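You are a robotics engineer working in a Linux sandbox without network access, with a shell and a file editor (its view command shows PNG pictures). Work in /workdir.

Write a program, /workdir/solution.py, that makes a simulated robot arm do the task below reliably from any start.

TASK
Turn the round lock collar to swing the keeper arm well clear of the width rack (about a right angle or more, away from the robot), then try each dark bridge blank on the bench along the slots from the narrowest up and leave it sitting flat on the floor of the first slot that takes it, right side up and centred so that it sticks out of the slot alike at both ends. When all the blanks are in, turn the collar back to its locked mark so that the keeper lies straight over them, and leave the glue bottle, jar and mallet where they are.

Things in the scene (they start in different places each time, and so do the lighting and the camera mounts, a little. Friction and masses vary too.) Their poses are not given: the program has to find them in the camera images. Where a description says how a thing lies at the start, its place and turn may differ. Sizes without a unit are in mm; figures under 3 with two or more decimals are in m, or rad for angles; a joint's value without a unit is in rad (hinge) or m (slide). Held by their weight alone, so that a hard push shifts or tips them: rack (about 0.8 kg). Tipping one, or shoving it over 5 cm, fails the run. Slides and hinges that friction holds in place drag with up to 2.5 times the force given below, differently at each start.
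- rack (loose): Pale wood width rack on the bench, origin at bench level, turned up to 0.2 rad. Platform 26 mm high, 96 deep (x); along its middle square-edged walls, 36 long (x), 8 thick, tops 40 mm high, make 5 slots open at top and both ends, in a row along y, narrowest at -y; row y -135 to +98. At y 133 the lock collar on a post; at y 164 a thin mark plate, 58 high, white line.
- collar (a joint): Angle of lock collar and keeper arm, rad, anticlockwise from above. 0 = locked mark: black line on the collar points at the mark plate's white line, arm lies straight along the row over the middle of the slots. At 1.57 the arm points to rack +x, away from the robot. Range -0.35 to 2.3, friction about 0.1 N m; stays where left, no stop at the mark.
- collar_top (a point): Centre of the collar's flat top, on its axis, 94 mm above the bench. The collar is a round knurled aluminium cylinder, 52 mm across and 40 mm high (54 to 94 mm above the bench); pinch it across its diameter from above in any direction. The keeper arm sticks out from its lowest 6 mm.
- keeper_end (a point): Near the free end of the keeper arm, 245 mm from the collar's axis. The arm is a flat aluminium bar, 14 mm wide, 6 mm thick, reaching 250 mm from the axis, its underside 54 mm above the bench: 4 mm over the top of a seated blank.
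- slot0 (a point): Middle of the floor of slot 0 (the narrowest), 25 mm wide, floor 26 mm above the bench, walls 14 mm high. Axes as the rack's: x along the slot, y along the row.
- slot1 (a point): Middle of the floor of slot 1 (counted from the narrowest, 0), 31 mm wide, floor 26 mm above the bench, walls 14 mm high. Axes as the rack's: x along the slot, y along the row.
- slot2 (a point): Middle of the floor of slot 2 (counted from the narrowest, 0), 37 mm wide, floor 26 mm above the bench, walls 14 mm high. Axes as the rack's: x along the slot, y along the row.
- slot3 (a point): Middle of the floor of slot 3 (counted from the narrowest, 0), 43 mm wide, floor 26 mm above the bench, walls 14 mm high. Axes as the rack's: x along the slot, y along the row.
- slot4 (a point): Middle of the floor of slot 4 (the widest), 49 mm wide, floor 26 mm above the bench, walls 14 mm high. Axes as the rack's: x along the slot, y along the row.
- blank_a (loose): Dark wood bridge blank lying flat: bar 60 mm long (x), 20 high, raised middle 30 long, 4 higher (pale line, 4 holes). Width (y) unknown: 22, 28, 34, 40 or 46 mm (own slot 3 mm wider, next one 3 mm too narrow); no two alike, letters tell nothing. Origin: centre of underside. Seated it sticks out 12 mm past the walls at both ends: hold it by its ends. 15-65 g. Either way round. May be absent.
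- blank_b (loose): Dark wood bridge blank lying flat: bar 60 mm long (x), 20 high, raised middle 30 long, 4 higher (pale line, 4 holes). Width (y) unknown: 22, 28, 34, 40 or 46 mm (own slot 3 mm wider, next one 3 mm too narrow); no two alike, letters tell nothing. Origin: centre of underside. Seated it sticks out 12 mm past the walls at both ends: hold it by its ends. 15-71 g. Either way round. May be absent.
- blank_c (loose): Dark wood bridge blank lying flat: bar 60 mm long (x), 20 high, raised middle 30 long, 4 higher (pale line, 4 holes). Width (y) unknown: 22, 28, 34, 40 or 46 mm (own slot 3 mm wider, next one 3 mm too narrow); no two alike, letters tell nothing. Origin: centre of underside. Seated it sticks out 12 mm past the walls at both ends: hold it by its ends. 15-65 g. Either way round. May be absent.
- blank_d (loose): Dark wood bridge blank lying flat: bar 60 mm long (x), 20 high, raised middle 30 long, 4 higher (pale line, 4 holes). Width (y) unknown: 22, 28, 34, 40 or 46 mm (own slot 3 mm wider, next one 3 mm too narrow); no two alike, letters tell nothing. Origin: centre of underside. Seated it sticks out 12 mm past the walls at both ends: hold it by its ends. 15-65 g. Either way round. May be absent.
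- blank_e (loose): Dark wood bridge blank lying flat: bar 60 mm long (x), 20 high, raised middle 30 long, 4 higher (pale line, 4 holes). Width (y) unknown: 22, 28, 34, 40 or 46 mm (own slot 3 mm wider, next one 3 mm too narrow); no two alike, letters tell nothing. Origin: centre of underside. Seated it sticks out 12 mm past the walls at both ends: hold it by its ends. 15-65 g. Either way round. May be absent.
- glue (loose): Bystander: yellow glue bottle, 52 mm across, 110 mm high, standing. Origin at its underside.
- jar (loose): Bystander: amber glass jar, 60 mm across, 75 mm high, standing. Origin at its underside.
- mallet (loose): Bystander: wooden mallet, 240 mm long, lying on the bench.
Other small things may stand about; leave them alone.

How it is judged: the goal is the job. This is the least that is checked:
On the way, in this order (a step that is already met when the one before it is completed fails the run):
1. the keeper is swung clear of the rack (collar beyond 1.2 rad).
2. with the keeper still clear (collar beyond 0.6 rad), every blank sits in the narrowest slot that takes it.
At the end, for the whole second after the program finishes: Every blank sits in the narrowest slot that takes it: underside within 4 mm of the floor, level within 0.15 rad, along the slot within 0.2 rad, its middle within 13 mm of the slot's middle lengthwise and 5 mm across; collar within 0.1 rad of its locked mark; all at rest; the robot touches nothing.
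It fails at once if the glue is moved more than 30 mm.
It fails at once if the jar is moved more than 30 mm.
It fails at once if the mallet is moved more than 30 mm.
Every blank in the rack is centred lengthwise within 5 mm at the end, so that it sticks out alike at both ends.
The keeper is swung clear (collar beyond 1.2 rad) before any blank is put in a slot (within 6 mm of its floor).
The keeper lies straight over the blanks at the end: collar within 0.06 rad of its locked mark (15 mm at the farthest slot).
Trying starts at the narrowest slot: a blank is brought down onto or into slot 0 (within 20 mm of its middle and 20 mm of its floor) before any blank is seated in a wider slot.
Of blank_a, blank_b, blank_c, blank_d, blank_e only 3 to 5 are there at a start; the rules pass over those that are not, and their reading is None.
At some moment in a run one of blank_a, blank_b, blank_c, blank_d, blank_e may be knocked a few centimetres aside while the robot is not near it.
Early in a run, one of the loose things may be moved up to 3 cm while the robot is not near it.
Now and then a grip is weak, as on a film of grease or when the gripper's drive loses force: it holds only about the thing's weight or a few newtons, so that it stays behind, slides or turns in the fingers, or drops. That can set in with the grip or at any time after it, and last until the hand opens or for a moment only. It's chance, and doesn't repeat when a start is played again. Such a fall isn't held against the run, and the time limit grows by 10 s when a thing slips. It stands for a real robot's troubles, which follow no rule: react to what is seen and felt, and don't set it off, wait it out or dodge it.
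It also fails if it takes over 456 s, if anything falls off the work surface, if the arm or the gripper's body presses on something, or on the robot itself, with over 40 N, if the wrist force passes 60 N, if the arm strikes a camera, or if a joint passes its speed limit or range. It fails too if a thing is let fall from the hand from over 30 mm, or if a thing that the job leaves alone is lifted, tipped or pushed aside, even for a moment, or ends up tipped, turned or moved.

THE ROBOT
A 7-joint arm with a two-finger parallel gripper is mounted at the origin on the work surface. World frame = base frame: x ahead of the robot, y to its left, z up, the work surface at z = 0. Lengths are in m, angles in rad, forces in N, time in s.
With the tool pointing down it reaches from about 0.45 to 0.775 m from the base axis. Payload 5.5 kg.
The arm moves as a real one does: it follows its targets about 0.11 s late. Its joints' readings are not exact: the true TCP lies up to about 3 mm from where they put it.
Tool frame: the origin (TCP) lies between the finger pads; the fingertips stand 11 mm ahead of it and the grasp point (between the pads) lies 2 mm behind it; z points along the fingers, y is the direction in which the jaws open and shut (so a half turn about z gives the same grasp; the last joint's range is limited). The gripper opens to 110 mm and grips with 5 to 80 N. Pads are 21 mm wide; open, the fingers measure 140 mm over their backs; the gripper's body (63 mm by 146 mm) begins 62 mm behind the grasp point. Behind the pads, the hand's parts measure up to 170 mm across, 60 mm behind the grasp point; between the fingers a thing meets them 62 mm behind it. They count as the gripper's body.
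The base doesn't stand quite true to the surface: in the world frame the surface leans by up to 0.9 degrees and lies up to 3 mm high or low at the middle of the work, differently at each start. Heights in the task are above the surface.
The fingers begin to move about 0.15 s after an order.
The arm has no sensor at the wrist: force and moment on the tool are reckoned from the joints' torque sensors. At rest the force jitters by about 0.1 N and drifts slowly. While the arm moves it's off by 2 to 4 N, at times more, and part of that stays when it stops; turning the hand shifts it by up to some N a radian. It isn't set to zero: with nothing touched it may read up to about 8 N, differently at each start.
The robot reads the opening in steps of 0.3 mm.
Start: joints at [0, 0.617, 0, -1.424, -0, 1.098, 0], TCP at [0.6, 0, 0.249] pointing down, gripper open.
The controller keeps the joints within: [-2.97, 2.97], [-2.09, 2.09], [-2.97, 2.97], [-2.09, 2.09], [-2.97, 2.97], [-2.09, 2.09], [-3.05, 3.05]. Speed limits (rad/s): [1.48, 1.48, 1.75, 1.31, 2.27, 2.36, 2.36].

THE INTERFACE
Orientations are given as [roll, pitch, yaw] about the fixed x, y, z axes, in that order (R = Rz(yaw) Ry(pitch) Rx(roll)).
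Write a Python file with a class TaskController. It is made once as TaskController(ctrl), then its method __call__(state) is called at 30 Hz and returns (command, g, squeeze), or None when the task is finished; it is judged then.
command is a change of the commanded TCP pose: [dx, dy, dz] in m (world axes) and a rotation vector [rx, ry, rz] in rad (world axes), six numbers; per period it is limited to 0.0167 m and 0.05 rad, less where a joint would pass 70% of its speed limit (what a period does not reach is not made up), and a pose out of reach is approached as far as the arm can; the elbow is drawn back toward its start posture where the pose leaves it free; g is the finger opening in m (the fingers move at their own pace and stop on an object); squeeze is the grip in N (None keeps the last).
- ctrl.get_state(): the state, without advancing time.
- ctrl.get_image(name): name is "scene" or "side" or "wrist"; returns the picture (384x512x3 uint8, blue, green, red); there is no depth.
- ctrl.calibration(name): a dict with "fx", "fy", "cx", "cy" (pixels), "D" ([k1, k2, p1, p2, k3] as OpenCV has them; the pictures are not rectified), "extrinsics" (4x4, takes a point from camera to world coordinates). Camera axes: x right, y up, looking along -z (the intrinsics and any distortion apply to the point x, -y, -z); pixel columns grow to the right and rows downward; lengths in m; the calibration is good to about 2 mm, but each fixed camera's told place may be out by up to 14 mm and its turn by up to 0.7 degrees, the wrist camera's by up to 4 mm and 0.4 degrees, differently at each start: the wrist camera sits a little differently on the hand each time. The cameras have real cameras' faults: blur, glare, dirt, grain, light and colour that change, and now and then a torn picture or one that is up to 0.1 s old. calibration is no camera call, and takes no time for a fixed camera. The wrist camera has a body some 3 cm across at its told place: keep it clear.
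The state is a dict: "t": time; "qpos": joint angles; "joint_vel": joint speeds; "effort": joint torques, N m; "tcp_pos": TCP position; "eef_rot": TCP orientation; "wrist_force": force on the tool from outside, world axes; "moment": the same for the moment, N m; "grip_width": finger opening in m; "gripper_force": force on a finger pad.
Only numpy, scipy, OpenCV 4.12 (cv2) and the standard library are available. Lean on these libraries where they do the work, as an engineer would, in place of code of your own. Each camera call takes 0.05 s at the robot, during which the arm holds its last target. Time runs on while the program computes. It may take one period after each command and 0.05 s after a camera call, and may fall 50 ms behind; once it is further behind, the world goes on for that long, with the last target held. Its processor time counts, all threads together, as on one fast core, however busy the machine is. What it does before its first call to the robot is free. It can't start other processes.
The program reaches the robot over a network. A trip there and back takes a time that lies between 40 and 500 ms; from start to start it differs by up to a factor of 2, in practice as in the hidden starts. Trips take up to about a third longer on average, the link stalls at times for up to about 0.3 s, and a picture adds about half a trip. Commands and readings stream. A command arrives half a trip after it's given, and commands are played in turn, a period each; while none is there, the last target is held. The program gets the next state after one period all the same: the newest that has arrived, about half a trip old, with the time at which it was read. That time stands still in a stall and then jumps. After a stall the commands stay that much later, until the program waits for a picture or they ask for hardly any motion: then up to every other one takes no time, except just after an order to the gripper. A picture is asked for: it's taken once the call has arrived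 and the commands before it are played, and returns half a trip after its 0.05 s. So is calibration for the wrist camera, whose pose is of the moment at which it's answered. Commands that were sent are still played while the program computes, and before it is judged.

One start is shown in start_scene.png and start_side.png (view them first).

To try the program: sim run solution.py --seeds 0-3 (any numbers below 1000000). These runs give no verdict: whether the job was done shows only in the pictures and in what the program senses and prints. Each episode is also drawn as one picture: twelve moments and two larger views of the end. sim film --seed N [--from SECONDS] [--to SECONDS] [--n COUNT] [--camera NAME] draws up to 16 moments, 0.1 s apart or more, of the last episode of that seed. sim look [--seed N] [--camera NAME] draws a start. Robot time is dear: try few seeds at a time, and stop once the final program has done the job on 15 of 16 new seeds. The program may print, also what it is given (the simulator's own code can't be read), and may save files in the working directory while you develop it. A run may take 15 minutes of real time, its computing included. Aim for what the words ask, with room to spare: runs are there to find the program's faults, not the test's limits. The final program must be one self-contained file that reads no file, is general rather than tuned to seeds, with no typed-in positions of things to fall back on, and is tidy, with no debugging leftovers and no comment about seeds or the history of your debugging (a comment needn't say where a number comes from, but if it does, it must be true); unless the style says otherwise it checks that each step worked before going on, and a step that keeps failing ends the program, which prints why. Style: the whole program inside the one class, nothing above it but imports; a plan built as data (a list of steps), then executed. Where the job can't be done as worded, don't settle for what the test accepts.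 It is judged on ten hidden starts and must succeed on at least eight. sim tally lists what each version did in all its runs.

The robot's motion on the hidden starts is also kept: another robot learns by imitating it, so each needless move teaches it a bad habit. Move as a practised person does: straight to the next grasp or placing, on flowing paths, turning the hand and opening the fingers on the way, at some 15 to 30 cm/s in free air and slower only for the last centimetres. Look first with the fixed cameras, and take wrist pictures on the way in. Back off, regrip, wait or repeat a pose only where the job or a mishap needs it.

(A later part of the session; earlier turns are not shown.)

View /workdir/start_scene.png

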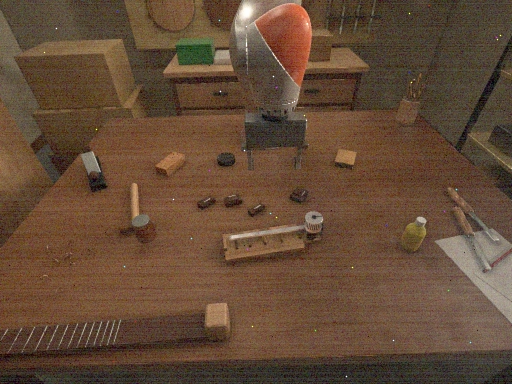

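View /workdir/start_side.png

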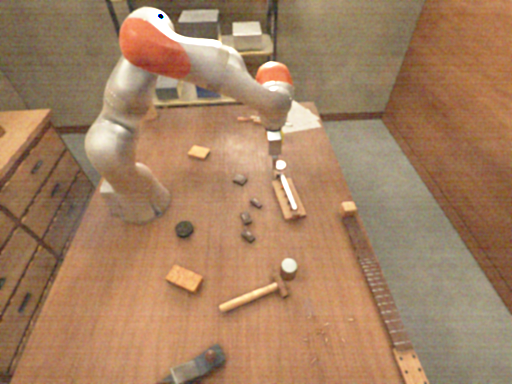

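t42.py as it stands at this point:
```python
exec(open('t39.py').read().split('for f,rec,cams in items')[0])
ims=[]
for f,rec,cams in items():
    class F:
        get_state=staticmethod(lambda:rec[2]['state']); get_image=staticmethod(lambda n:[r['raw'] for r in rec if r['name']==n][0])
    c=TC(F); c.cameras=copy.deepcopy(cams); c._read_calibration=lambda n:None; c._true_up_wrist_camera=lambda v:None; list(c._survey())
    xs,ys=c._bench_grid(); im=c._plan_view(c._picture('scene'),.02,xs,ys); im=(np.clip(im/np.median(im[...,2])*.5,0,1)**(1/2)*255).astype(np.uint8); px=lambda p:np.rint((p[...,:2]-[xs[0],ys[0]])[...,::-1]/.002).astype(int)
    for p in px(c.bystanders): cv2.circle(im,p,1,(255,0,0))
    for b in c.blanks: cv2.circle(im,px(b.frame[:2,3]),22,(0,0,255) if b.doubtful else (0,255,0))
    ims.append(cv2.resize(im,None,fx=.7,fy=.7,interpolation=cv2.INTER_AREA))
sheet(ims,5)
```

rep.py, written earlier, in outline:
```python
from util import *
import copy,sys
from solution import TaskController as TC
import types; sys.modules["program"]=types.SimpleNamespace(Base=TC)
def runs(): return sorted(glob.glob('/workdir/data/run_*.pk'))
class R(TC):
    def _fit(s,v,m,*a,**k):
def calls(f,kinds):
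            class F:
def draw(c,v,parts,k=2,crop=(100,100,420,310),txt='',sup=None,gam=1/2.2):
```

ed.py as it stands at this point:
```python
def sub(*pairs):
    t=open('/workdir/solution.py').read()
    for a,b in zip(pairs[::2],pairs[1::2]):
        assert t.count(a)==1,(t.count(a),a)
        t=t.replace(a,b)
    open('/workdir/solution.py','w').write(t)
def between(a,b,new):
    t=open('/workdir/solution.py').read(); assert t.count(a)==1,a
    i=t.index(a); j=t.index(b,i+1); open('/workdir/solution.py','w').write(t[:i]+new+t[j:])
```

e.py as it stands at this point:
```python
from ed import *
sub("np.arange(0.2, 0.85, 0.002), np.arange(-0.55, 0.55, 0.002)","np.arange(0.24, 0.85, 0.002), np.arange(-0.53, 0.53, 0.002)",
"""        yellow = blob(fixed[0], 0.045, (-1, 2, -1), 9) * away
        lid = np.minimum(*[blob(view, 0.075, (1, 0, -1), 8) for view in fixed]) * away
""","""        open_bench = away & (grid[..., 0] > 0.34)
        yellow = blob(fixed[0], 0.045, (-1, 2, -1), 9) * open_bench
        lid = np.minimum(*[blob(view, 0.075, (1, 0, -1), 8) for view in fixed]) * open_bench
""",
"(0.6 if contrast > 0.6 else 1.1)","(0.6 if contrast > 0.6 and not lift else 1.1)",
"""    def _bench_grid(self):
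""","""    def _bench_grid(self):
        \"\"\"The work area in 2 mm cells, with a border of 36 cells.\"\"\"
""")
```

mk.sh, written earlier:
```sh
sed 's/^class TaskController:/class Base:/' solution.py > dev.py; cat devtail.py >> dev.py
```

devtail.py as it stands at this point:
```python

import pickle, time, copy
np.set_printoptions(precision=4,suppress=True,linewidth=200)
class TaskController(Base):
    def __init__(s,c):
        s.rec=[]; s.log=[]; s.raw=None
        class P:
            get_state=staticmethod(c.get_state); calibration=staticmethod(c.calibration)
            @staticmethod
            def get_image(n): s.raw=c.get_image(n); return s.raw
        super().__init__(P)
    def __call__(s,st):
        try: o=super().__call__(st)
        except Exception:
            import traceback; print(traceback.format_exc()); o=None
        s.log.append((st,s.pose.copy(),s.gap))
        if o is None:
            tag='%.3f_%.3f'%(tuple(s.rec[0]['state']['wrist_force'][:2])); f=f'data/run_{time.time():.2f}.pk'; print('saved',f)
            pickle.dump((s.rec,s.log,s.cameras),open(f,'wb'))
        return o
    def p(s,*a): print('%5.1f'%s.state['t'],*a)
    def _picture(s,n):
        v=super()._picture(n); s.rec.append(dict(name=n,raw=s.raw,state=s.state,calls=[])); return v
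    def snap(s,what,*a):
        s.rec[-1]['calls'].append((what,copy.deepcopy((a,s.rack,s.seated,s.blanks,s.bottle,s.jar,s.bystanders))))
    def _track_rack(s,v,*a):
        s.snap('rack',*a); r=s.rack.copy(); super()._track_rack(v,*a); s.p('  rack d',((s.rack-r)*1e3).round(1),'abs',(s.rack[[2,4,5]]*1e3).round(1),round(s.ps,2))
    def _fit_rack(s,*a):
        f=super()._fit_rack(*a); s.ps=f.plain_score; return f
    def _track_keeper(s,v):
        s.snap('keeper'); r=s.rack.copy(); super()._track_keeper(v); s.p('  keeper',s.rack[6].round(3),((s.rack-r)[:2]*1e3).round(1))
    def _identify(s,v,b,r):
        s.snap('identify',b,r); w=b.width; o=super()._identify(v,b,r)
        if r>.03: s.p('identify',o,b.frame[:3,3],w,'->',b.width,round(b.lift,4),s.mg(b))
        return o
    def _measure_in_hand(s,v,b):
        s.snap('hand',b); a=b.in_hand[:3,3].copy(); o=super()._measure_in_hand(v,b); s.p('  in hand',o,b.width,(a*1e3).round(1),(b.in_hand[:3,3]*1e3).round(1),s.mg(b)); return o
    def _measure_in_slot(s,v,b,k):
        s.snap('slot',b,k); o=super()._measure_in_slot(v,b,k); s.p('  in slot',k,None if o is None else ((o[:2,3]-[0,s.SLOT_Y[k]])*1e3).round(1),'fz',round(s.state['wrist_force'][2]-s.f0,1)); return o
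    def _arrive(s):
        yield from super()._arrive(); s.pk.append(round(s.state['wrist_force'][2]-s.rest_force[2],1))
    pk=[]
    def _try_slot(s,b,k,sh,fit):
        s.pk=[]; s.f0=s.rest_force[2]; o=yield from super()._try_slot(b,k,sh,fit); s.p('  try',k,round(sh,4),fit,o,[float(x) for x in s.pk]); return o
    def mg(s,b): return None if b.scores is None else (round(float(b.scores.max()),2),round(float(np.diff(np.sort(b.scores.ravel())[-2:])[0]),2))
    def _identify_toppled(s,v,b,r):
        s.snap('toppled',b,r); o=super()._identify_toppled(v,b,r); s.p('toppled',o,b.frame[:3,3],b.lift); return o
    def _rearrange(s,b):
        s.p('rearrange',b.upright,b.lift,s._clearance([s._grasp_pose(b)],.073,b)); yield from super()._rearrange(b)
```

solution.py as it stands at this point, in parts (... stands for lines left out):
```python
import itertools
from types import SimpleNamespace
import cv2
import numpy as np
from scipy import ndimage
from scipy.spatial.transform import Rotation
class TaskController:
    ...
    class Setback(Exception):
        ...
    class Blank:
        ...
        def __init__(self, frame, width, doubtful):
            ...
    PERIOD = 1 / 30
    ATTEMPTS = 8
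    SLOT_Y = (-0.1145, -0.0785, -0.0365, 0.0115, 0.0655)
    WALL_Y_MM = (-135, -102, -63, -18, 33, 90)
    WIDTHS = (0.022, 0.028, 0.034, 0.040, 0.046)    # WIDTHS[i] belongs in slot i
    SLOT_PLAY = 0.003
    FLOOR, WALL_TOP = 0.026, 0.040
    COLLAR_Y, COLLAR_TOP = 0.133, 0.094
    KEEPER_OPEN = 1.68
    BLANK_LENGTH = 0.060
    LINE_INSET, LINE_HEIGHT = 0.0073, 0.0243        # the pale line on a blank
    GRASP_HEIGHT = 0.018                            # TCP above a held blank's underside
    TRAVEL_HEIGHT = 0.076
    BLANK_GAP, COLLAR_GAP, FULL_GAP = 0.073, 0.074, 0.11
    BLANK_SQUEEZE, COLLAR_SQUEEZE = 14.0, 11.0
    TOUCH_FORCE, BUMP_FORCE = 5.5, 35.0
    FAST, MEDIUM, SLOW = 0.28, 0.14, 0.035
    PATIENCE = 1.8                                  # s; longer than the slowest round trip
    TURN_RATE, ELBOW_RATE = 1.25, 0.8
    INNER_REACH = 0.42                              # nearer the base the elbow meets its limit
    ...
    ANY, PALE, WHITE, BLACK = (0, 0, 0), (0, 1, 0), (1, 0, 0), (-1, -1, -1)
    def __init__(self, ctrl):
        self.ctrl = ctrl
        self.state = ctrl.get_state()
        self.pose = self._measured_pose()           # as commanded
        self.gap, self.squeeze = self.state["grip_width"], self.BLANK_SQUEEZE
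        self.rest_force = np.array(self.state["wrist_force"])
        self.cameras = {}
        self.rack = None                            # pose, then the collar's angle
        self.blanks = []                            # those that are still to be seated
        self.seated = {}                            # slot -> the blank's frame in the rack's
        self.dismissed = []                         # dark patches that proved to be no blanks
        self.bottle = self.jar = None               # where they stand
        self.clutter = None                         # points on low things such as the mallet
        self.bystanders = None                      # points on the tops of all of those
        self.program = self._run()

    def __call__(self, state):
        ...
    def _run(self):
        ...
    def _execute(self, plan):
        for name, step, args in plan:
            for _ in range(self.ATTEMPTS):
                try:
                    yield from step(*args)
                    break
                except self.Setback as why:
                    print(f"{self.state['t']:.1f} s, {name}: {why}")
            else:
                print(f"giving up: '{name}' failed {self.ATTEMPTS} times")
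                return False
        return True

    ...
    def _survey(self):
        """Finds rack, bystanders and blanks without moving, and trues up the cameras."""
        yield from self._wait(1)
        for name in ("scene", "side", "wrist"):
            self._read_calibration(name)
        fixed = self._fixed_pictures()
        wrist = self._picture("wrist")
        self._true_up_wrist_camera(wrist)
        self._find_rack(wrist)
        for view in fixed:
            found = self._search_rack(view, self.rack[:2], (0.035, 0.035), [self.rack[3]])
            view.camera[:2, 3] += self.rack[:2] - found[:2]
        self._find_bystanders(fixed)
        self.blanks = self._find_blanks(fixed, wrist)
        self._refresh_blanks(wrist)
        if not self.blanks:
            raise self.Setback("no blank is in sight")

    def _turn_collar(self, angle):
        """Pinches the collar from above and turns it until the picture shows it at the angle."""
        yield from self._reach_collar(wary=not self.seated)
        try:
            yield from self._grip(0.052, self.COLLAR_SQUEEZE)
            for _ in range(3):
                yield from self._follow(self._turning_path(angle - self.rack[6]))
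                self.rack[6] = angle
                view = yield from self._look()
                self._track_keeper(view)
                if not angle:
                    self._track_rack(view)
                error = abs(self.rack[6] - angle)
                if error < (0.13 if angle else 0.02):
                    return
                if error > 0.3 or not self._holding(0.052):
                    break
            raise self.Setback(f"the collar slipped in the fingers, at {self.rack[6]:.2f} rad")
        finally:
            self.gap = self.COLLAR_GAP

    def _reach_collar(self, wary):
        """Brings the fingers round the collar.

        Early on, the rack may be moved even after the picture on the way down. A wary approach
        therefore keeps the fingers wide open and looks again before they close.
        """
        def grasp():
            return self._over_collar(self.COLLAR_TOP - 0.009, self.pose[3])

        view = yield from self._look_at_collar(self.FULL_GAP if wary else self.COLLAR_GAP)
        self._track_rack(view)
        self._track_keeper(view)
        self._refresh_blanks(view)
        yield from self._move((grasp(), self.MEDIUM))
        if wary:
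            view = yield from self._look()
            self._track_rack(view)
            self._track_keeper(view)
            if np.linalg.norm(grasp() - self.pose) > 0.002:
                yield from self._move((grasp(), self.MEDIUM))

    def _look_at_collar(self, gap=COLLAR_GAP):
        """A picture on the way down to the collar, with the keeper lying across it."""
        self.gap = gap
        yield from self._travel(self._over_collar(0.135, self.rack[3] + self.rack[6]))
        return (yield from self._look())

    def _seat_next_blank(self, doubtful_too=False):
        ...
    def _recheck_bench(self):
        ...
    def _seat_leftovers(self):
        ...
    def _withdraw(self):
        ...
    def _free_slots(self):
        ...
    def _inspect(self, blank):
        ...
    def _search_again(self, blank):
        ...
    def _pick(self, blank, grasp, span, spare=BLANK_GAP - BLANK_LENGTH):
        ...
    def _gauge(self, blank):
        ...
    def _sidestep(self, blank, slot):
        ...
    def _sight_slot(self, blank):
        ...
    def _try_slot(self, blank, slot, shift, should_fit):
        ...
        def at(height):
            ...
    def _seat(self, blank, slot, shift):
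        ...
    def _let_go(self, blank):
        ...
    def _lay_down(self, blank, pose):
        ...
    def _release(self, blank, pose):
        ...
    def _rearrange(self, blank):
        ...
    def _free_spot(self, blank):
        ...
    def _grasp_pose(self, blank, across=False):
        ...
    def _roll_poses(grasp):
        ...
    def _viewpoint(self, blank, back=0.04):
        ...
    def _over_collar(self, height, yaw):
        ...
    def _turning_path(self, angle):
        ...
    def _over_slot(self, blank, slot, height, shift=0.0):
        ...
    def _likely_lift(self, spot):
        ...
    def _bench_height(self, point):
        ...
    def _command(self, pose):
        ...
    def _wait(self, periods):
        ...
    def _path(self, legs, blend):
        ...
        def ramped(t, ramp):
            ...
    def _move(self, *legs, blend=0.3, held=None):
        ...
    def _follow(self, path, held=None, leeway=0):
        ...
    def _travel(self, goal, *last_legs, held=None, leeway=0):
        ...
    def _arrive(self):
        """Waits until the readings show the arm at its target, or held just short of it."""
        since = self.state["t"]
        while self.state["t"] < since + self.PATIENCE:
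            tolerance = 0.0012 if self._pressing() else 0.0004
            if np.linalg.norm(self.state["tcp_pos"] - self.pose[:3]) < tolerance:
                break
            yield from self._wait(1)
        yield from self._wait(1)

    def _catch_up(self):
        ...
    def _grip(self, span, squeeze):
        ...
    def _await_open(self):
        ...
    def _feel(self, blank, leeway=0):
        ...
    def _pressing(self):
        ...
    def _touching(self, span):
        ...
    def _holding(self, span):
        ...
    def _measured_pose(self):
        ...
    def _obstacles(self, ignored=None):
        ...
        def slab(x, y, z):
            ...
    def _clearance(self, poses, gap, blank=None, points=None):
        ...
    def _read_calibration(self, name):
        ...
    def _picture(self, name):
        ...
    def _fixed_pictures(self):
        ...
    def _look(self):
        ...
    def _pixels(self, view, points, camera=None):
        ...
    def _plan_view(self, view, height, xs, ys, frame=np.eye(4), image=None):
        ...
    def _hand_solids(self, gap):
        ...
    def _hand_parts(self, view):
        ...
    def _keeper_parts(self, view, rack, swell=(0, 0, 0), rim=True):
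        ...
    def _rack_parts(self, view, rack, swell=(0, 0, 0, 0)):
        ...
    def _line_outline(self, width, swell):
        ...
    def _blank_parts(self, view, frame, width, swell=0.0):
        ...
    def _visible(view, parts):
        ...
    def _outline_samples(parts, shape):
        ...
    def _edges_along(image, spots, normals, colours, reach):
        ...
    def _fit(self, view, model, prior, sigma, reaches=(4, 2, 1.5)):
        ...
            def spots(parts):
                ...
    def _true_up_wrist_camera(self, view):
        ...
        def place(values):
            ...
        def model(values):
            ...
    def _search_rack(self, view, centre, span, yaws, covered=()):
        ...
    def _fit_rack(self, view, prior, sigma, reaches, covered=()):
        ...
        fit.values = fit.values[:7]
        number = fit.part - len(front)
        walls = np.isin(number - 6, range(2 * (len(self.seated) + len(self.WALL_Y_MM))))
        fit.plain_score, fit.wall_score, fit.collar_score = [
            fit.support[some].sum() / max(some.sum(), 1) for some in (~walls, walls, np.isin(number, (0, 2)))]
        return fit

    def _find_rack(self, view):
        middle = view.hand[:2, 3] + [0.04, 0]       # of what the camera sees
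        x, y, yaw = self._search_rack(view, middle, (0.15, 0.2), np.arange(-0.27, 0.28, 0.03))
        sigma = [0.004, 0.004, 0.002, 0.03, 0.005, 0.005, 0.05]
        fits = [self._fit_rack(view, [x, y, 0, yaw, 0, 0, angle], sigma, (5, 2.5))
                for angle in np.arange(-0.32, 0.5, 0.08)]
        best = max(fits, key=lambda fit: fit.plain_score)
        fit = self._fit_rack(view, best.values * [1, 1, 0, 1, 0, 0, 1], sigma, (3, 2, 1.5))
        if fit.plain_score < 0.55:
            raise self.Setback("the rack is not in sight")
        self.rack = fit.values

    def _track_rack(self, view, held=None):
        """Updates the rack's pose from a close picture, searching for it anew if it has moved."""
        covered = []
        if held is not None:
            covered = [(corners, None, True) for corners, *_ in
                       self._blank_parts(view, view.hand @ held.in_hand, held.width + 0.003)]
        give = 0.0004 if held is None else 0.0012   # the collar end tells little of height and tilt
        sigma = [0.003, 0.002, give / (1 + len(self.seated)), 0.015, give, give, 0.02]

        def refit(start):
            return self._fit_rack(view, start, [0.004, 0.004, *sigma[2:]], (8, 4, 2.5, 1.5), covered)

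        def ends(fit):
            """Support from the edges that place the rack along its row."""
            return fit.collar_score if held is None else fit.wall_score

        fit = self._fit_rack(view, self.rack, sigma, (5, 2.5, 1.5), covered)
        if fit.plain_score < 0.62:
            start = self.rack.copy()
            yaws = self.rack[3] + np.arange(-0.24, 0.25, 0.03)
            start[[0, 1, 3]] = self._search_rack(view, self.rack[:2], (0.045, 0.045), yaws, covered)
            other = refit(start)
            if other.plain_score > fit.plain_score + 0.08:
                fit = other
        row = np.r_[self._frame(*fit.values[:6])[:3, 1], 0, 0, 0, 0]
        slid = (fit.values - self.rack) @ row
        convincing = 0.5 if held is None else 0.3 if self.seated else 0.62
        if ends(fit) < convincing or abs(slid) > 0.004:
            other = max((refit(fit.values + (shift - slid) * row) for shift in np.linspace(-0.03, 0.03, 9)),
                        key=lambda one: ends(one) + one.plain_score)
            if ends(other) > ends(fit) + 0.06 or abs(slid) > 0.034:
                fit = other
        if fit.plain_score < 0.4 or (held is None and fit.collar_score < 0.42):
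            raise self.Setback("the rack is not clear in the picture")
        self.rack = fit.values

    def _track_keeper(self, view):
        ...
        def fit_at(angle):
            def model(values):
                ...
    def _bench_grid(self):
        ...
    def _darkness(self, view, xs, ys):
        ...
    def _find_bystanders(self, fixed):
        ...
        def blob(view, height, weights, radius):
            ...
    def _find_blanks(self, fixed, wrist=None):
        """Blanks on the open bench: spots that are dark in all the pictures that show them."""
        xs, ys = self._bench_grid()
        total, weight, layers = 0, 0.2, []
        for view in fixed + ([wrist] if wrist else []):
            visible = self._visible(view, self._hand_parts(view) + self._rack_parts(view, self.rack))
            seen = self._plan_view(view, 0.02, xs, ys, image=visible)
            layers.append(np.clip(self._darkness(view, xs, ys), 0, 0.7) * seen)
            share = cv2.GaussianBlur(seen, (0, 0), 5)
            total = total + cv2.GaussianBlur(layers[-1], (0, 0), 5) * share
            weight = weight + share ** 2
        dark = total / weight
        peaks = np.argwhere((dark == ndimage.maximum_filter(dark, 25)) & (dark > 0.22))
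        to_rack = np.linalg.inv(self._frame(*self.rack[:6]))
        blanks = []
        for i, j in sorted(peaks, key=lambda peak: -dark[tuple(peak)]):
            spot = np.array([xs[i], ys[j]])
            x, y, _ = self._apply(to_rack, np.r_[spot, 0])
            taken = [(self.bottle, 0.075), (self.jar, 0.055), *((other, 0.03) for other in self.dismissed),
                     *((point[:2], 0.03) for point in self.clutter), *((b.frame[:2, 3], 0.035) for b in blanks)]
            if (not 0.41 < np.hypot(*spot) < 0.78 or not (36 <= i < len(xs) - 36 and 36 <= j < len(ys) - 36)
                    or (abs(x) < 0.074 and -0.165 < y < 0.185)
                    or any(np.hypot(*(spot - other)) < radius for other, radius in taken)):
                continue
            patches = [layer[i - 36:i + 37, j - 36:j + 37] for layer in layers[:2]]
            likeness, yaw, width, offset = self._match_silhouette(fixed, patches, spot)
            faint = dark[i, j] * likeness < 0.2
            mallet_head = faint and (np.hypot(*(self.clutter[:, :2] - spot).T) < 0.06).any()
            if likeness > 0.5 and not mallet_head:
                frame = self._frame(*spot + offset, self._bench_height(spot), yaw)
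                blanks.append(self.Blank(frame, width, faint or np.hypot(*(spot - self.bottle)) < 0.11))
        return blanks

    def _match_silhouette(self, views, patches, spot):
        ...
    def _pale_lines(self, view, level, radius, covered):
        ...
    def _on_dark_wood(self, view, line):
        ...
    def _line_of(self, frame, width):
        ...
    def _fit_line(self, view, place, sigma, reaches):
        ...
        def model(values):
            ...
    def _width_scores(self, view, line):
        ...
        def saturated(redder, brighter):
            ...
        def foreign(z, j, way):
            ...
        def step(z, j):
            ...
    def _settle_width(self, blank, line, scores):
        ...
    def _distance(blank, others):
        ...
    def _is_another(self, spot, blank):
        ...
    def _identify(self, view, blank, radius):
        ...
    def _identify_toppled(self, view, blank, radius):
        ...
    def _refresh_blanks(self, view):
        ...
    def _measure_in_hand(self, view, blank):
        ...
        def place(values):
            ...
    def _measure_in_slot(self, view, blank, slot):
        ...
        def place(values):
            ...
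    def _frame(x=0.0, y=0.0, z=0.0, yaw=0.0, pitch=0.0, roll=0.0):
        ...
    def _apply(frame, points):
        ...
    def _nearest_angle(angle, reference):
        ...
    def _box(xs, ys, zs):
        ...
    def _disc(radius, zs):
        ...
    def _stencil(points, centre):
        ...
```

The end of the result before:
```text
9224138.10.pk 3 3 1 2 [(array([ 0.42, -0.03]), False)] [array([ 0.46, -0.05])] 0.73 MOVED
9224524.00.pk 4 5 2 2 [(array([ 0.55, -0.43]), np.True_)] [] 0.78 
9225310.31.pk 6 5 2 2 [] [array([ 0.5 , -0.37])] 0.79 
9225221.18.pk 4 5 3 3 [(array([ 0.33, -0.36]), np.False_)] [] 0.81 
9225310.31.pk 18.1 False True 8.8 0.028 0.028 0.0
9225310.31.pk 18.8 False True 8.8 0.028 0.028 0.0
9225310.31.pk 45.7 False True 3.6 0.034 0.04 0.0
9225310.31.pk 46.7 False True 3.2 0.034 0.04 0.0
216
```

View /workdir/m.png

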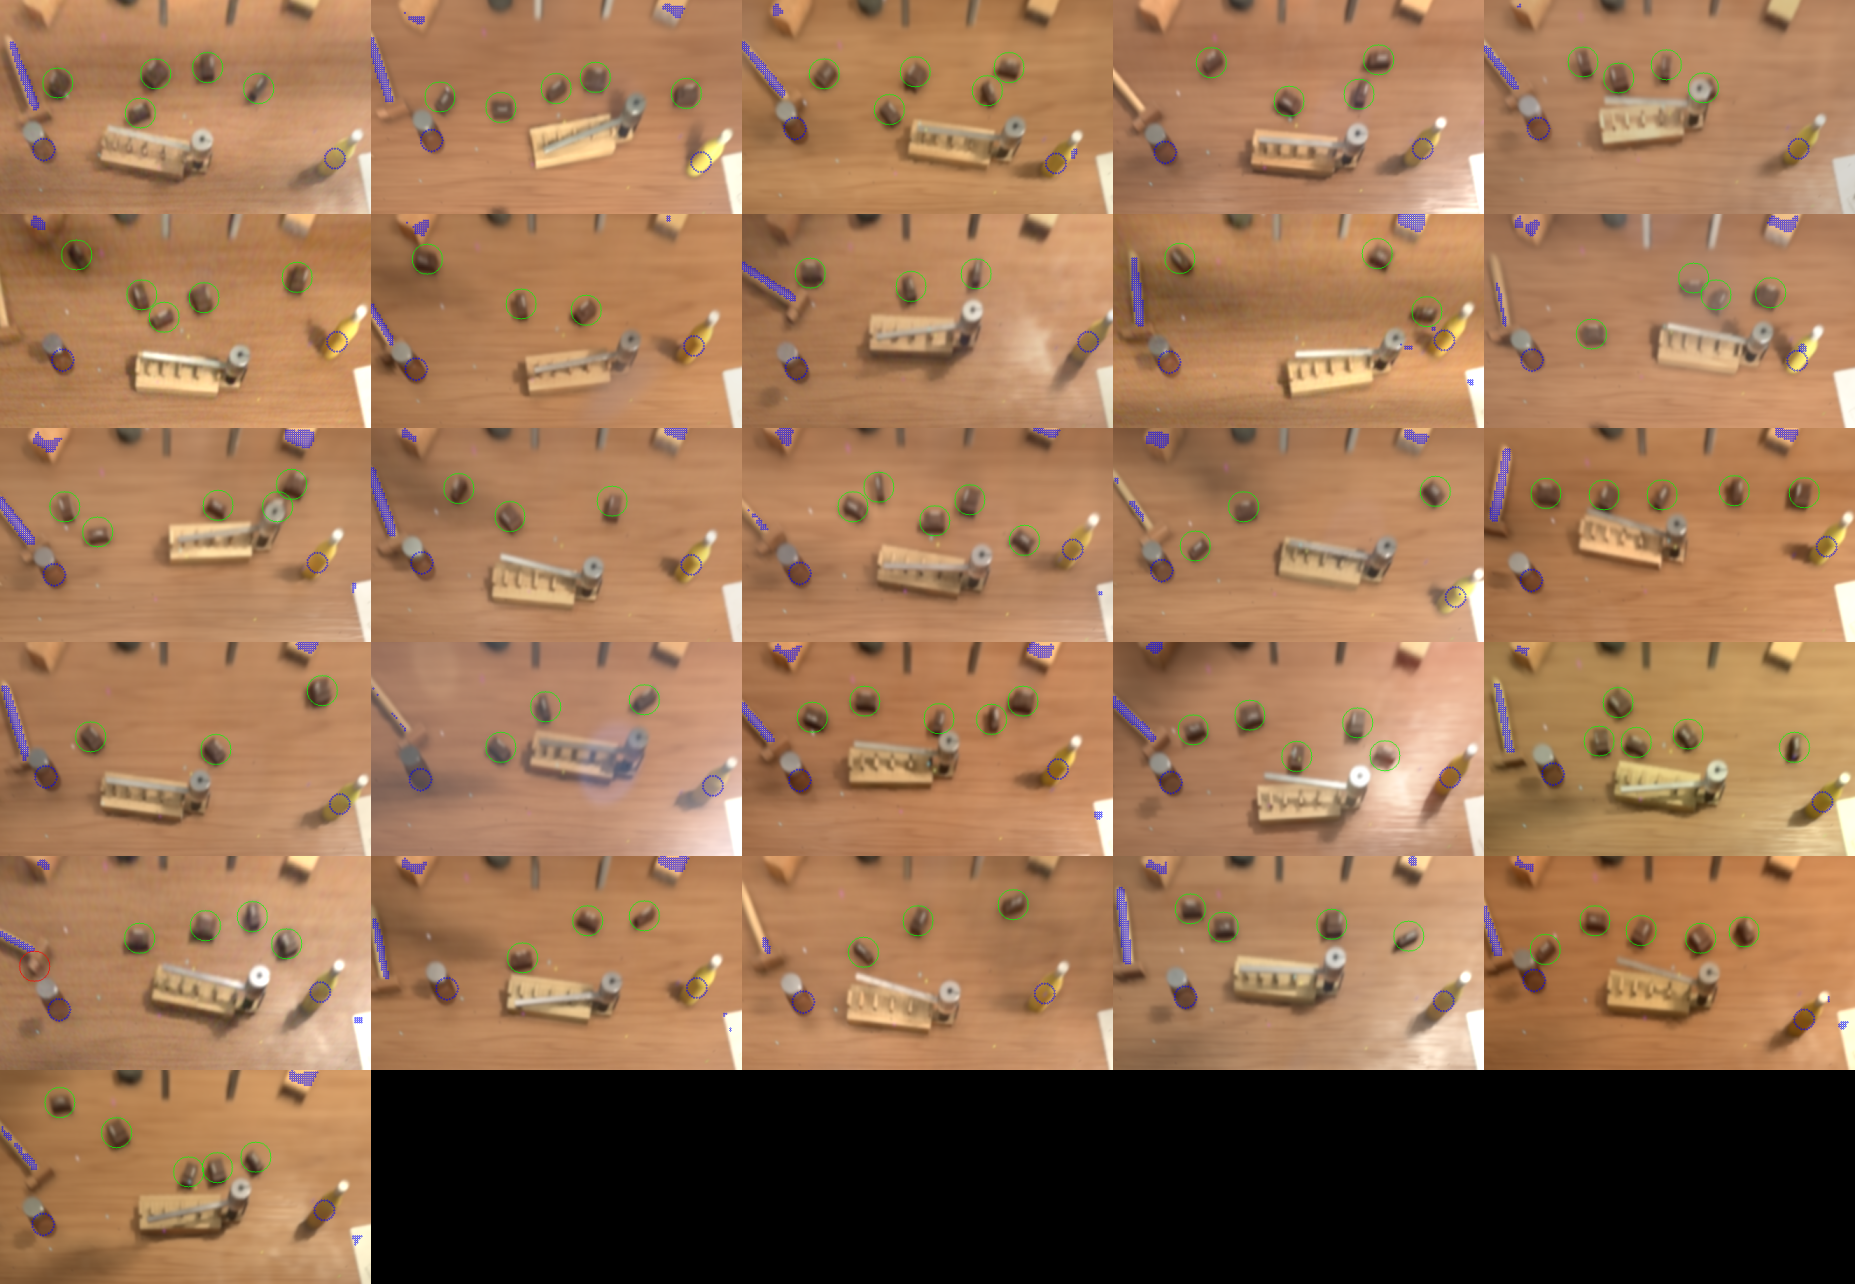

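```bash
cd /workdir && sed -i 's/- spot).T) < 0.06).any()/- spot).T) < 0.07).any()/' solution.py && sh mk.sh && cat > sv.py <<'E'
Dev=TaskController
class TaskController(Dev):
    def _run(s):
        yield from s._execute([("survey",s._survey,())])
        print(len(s.blanks),[int(s._clearance([s._grasp_pose(b)],.073,b)[0]*1e3) for b in s.blanks]); s.snap('rack')
E
cat dev.py sv.py > stop.py; mv data/run_* s300/; sim run stop.py --seeds 400-423 | grep -v "peaks\|printed\|drawn\|saved" | paste - - ; sed -i "s/^ims=\[\]/ims=[]\ndef items():\n    for f in runs():\n        rec,log,cams=pickle.load(open(f,'rb')); yield f,rec,cams/" t42.py; python3 t42.py
```

View /workdir/m.png

```text
seed 400: ran (3.98 s, 0.97 s of it while the program computed)	    5 [22, 106, 30, 80, 64]
seed 401: ran (3.65 s, 0.79 s of it while the program computed)	    3 [50, 72, 116]
seed 402: ran (3.95 s, 0.96 s of it while the program computed)	    5 [61, 43, 80, 26, 15]
seed 403: ran (3.93 s, 0.86 s of it while the program computed)	    4 [52, 70, 11, 48]
seed 404: ran (3.99 s, 0.98 s of it while the program computed)	    5 [53, 23, 14, 52, 114]
seed 405: ran (4.59 s, 0.83 s of it while the program computed)	    3 [76, 15, 63]
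seed 406: ran (3.5 s, 0.84 s of it while the program computed)	    3 [21, 18, 92]
seed 407: ran (4.57 s, 0.86 s of it while the program computed)	    3 [87, 6, 72]
seed 408: ran (4.48 s, 0.92 s of it while the program computed)	    4 [52, 131, 66, 73]
seed 409: ran (3.89 s, 0.84 s of it while the program computed)	    3 [51, 53, 9]
seed 410: ran (4.42 s, 0.79 s of it while the program computed)	    3 [59, 23, 73]
seed 411: ran (4.23 s, 0.84 s of it while the program computed)	    4 [152, 65, 54, 83]
seed 412: ran (3.97 s, 1.02 s of it while the program computed)	    5 [100, 51, 17, 127, 29]
seed 413: ran (4.14 s, 0.88 s of it while the program computed)	    4 [54, 18, 49, 80]
seed 414: ran (3.63 s, 0.85 s of it while the program computed)	    3 [48, 74, 37]
seed 415: ran (3.7 s, 0.8 s of it while the program computed)	    3 [53, 59, 41]
seed 416: ran (3.62 s, 0.81 s of it while the program computed)	    3 [38, 41, 61]
seed 417: ran (3.98 s, 0.89 s of it while the program computed)	    4 [57, 35, 45, 112]
seed 418: ran (16.03 s, 3.0 s of it while the program computed)	    1.3 s, survey: the rack is not in sight
    3.1 s, survey: the rack is not in sight	    5.0 s, survey: the rack is not in sight
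    6.8 s, survey: the rack is not in sight	    8.7 s, survey: the rack is not in sight
    10.5 s, survey: the rack is not in sight	    12.4 s, survey: the rack is not in sight
    14.2 s, survey: the rack is not in sight	    giving up: 'survey' failed 8 times
    0 []	seed 419: ran (3.74 s, 0.87 s of it while the program computed)
    3 [17, 34, 63]	seed 420: ran (4.03 s, 0.99 s of it while the program computed)
    5 [71, 62, 33, 23, 99]	seed 421: ran (4.11 s, 0.83 s of it while the program computed)
    3 [75, 89, 33]	seed 422: ran (3.94 s, 0.91 s of it while the program computed)
    4 [44, 62, 33, 67]	seed 423: ran (3.86 s, 0.94 s of it while the program computed)
    3 [44, 58, 73]	24 run
Traceback (most recent call last):
  File "/workdir/t42.py", line 9, in <module>
    c=TC(F); c.cameras=copy.deepcopy(cams); c._read_calibration=lambda n:None; c._true_up_wrist_camera=lambda v:None; list(c._survey())
                                                                                                                      ~~~~^^^^^^^^^^^^^
  File "/workdir/solution.py", line 124, in _survey
    self._find_rack(wrist)
    ~~~~~~~~~~~~~~~^^^^^^^
  File "/workdir/solution.py", line 955, in _find_rack
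    raise self.Setback("the rack is not in sight")
solution.TaskController.Setback: the rack is not in sight
```

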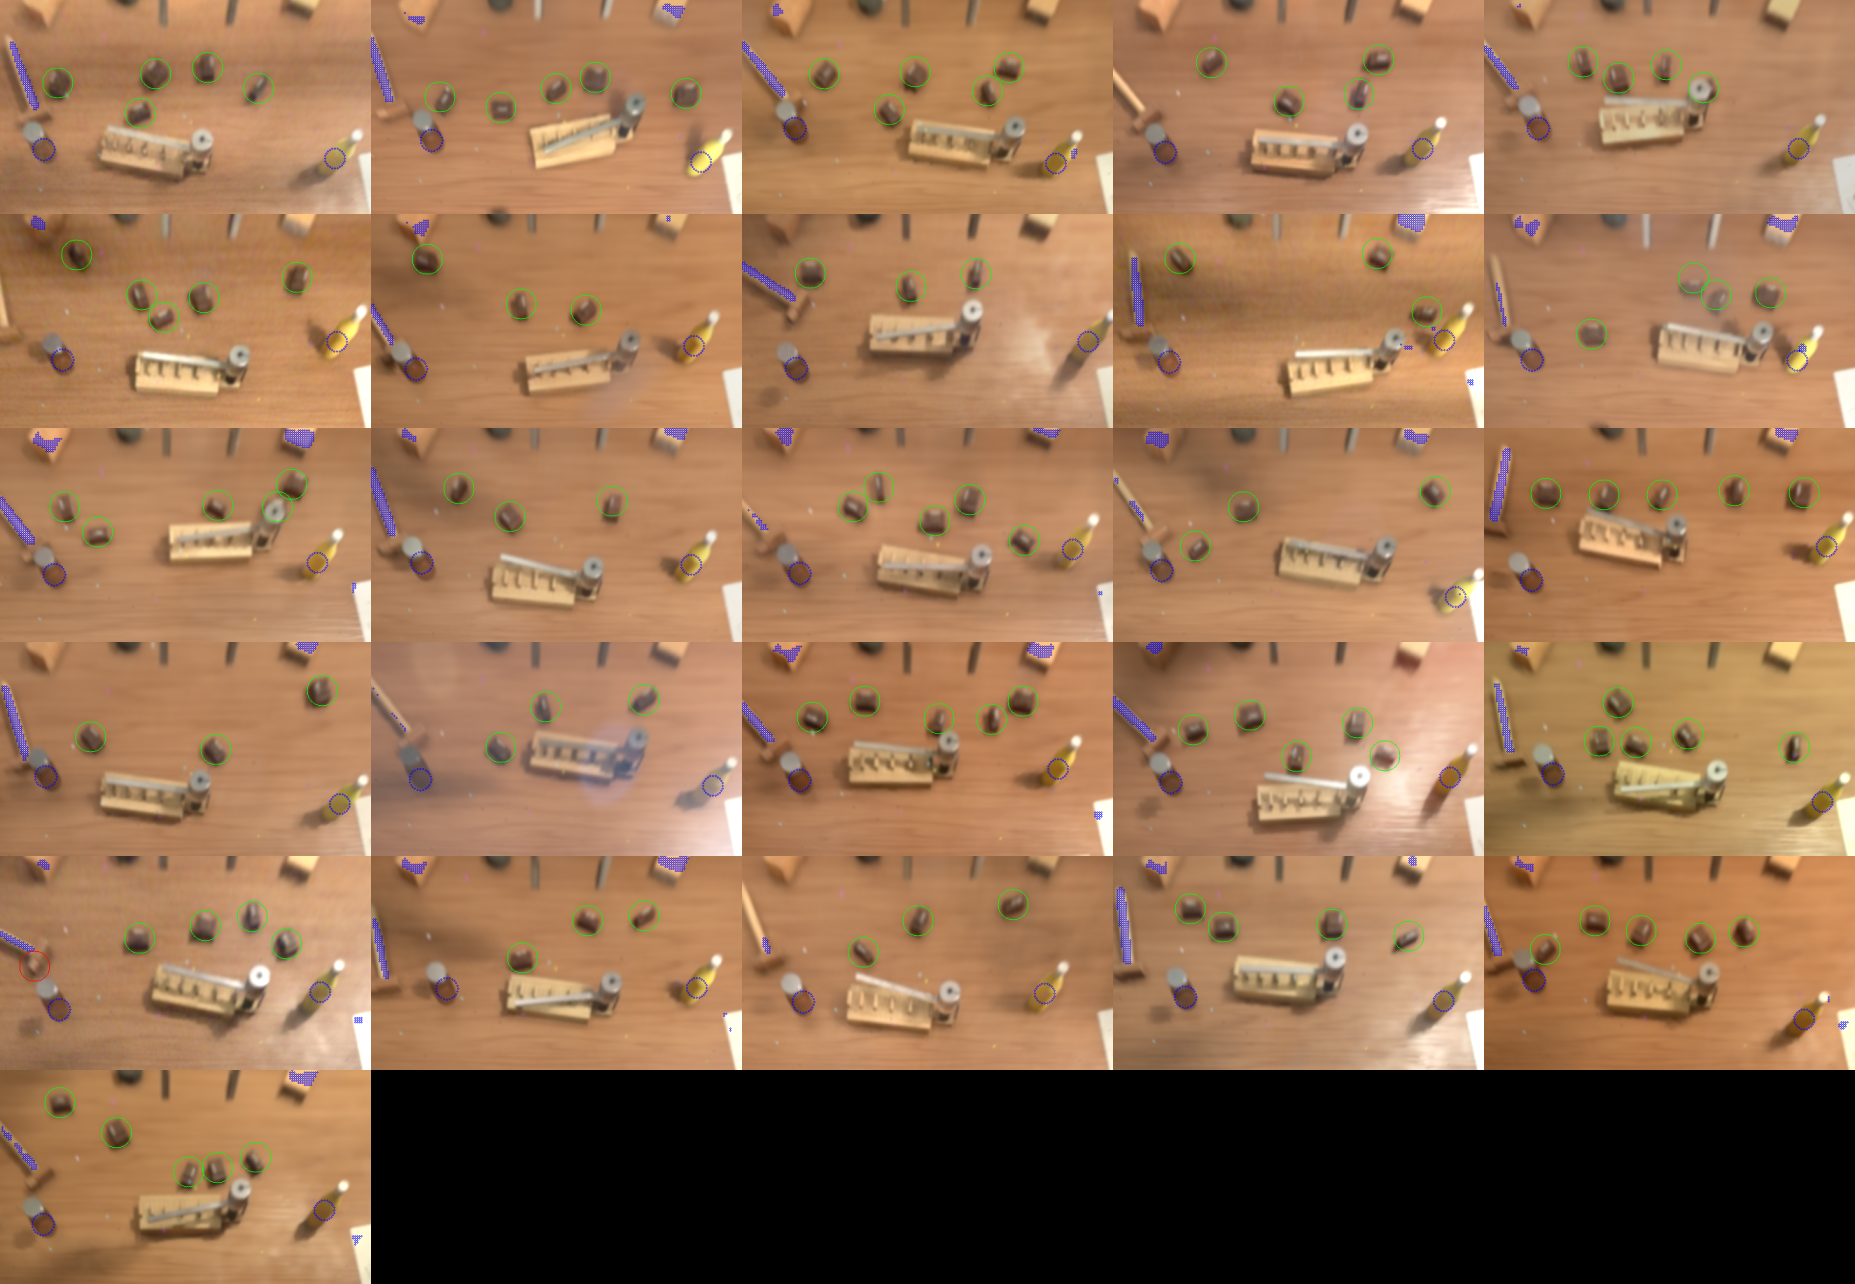

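```bash
cd /workdir && cat > t43.py <<'E'
from rep import *
f=[f for f in runs() if len(pickle.load(open(f,'rb'))[0])>6][0]; print(f); rec,log,cams=pickle.load(open(f,'rb'))
class F:
    get_state=staticmethod(lambda:rec[2]['state']); get_image=staticmethod(lambda n:[r['raw'] for r in rec if r['name']==n][0])
c=R(F); c.fits=[]; c.cameras=cams; v=c._picture('wrist')
try: c._find_rack(v)
except Exception: pass
print(c.fits[-1].values,c.fits[-1].plain_score,c._search_rack(v,[.64,0],(.15,.2),np.arange(-.27,.28,.03)),c._search_rack(c._picture('scene'),[.64,0],(.15,.2),np.arange(-.27,.28,.03)),c._search_rack(c._picture('side'),[.64,0],(.15,.2),np.arange(-.27,.28,.03)))
sheet([draw(c,v,c.fits[-1].parts,crop=(0,0,512,384)),cv2.resize(rec[0]['raw'],None,fx=2,fy=2)],2)
E
python3 t43.py
```

View /workdir/m.png

```text
/workdir/data/run_1799225859.95.pk
[ 0.64 -0.01 -0.   -0.1   0.01  0.    0.13] 0.4620368900338539 [ 0.64 -0.01 -0.09] [ 0.65  0.02 -0.09] [ 0.64  0.03 -0.12]
```

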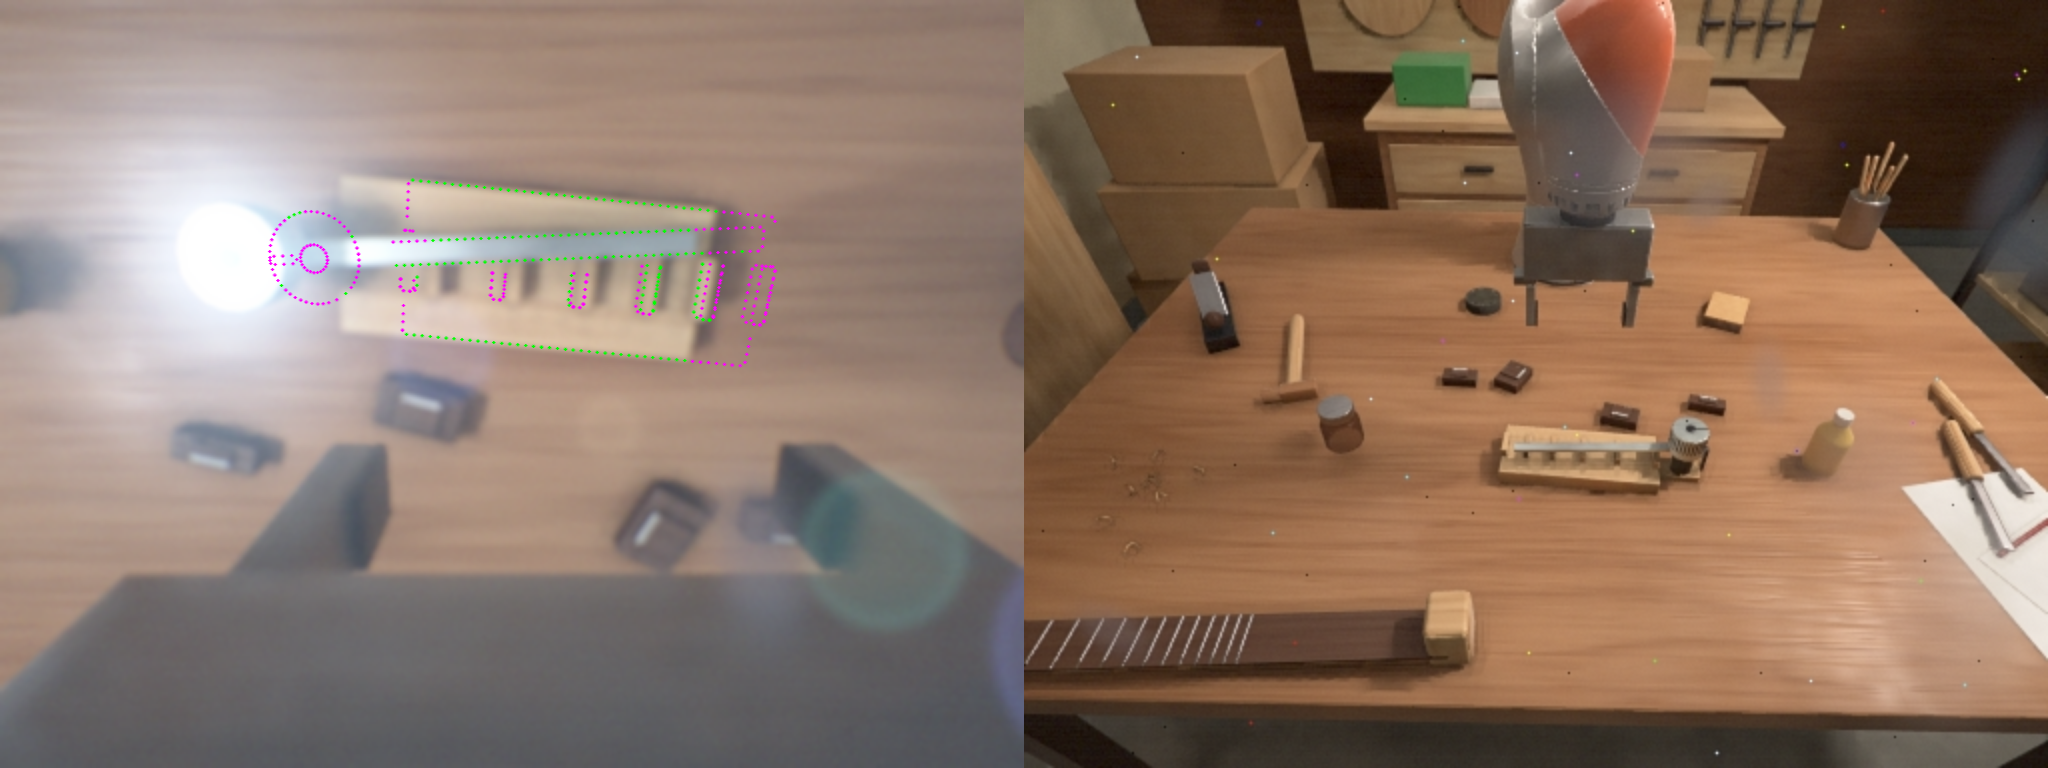

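```bash
cd /workdir && cat > e.py <<'E'
from ed import *
between("        fits = [self._fit_rack(view, [x, y, 0, yaw","        if fit.plain_score < 0.55:",'''
        def best(starts, reaches):
            fits = [self._fit_rack(view, start * [1, 1, 0, 1, 0, 0, 1], sigma, reaches) for start in starts]
            return max(fits, key=lambda fit: fit.plain_score)

        angles = np.arange(-0.32, 0.5, 0.08)
        fit = best(np.array([[x, y, 0, yaw, 0, 0, angle] for angle in angles]), (5, 2.5))
        if fit.plain_score < 0.68:                  # glare can mislead the search along the row
            fit = best(fit.values + np.linspace(-0.06, 0.06, 9)[:, None] * self._row(fit.values), (6, 4, 2.5))
        fit = best([fit.values], (3, 2, 1.5))
''')
sub("        row = np.r_[self._frame(*fit.values[:6])[:3, 1], 0, 0, 0, 0]\n","        row = self._row(fit.values)\n",
"    def _find_rack(self","""    def _row(self, rack):
        \"\"\"The change of the rack's pose per metre of sliding along its row of slots.\"\"\"
        return np.r_[self._frame(*rack[:6])[:3, 1], 0, 0, 0, 0]

    def _find_rack(self""",
"""        if fit.plain_score < 0.4 or (held is None and fit.collar_score < 0.42):
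""","""        if fit.plain_score < 0.4 or ends(fit) < least:
""",
"def _track_rack(self, view, held=None):","def _track_rack(self, view, held=None, least=0.0):",
'''        """Updates the rack's pose from a close picture, searching for it anew if it has moved."""
''','''        """Updates the rack's pose from a close picture, searching for it anew if it has moved.

        least is the support required from the edges that place the rack along its row.
        """
''',
'''            """Support from the edges that place the rack along its row."""
''','',
"""        self._track_rack(view)
        self._track_keeper(view)
        self._refresh_blanks(view)
""","""        self._track_rack(view, least=0.42)
        self._track_keeper(view)
        self._refresh_blanks(view)
""",
"""            self._track_rack(view)
            self._track_keeper(view)
            if np""","""            self._track_rack(view, least=0.42)
            self._track_keeper(view)
            if np""",
"wary=not self.seated)","wary=not self.seated and self.attempt < 3)",
"self._over_collar(0.135, self.rack[3] + self.rack[6]))","self._over_collar(height, self.rack[3] + self.rack[6]))",
"        self.gap = gap\n","        self.gap, height = gap, 0.135 + 0.015 * self.attempt\n",
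"            for _ in range(self.ATTEMPTS):","            for self.attempt in range(self.ATTEMPTS):",
"        self.program = self._run()","        self.attempt = 0                            # of the current step; retries look from elsewhere\n        self.program = self._run()",
"""        yield from self._wait(1)
        for name in ("scene", "side", "wrist"):
""","""        if self.attempt:
            yield from self._move((self.pose - [0.015, 0, 0, 0, 0, 0], self.MEDIUM))
        yield from self._catch_up()
        for name in ("scene", "side", "wrist"):
""","bystanders and blanks without moving, and","bystanders and blanks, and")
E
python3 e.py; sed -i 's/def _track_rack(s,v,\*a):/def _track_rack(s,v,*a,**k):/; s/super()._track_rack(v,\*a);/super()._track_rack(v,*a,**k);/' devtail.py; python3 t43.py; python3 t42.py
```

View /workdir/m.png

```text
/workdir/data/run_1799225859.95.pk
[ 0.64  0.03  0.   -0.08 -0.01  0.    0.11] 0.6946695213216092 [ 0.64 -0.01 -0.09] [ 0.65  0.02 -0.09] [ 0.64  0.03 -0.12]
```

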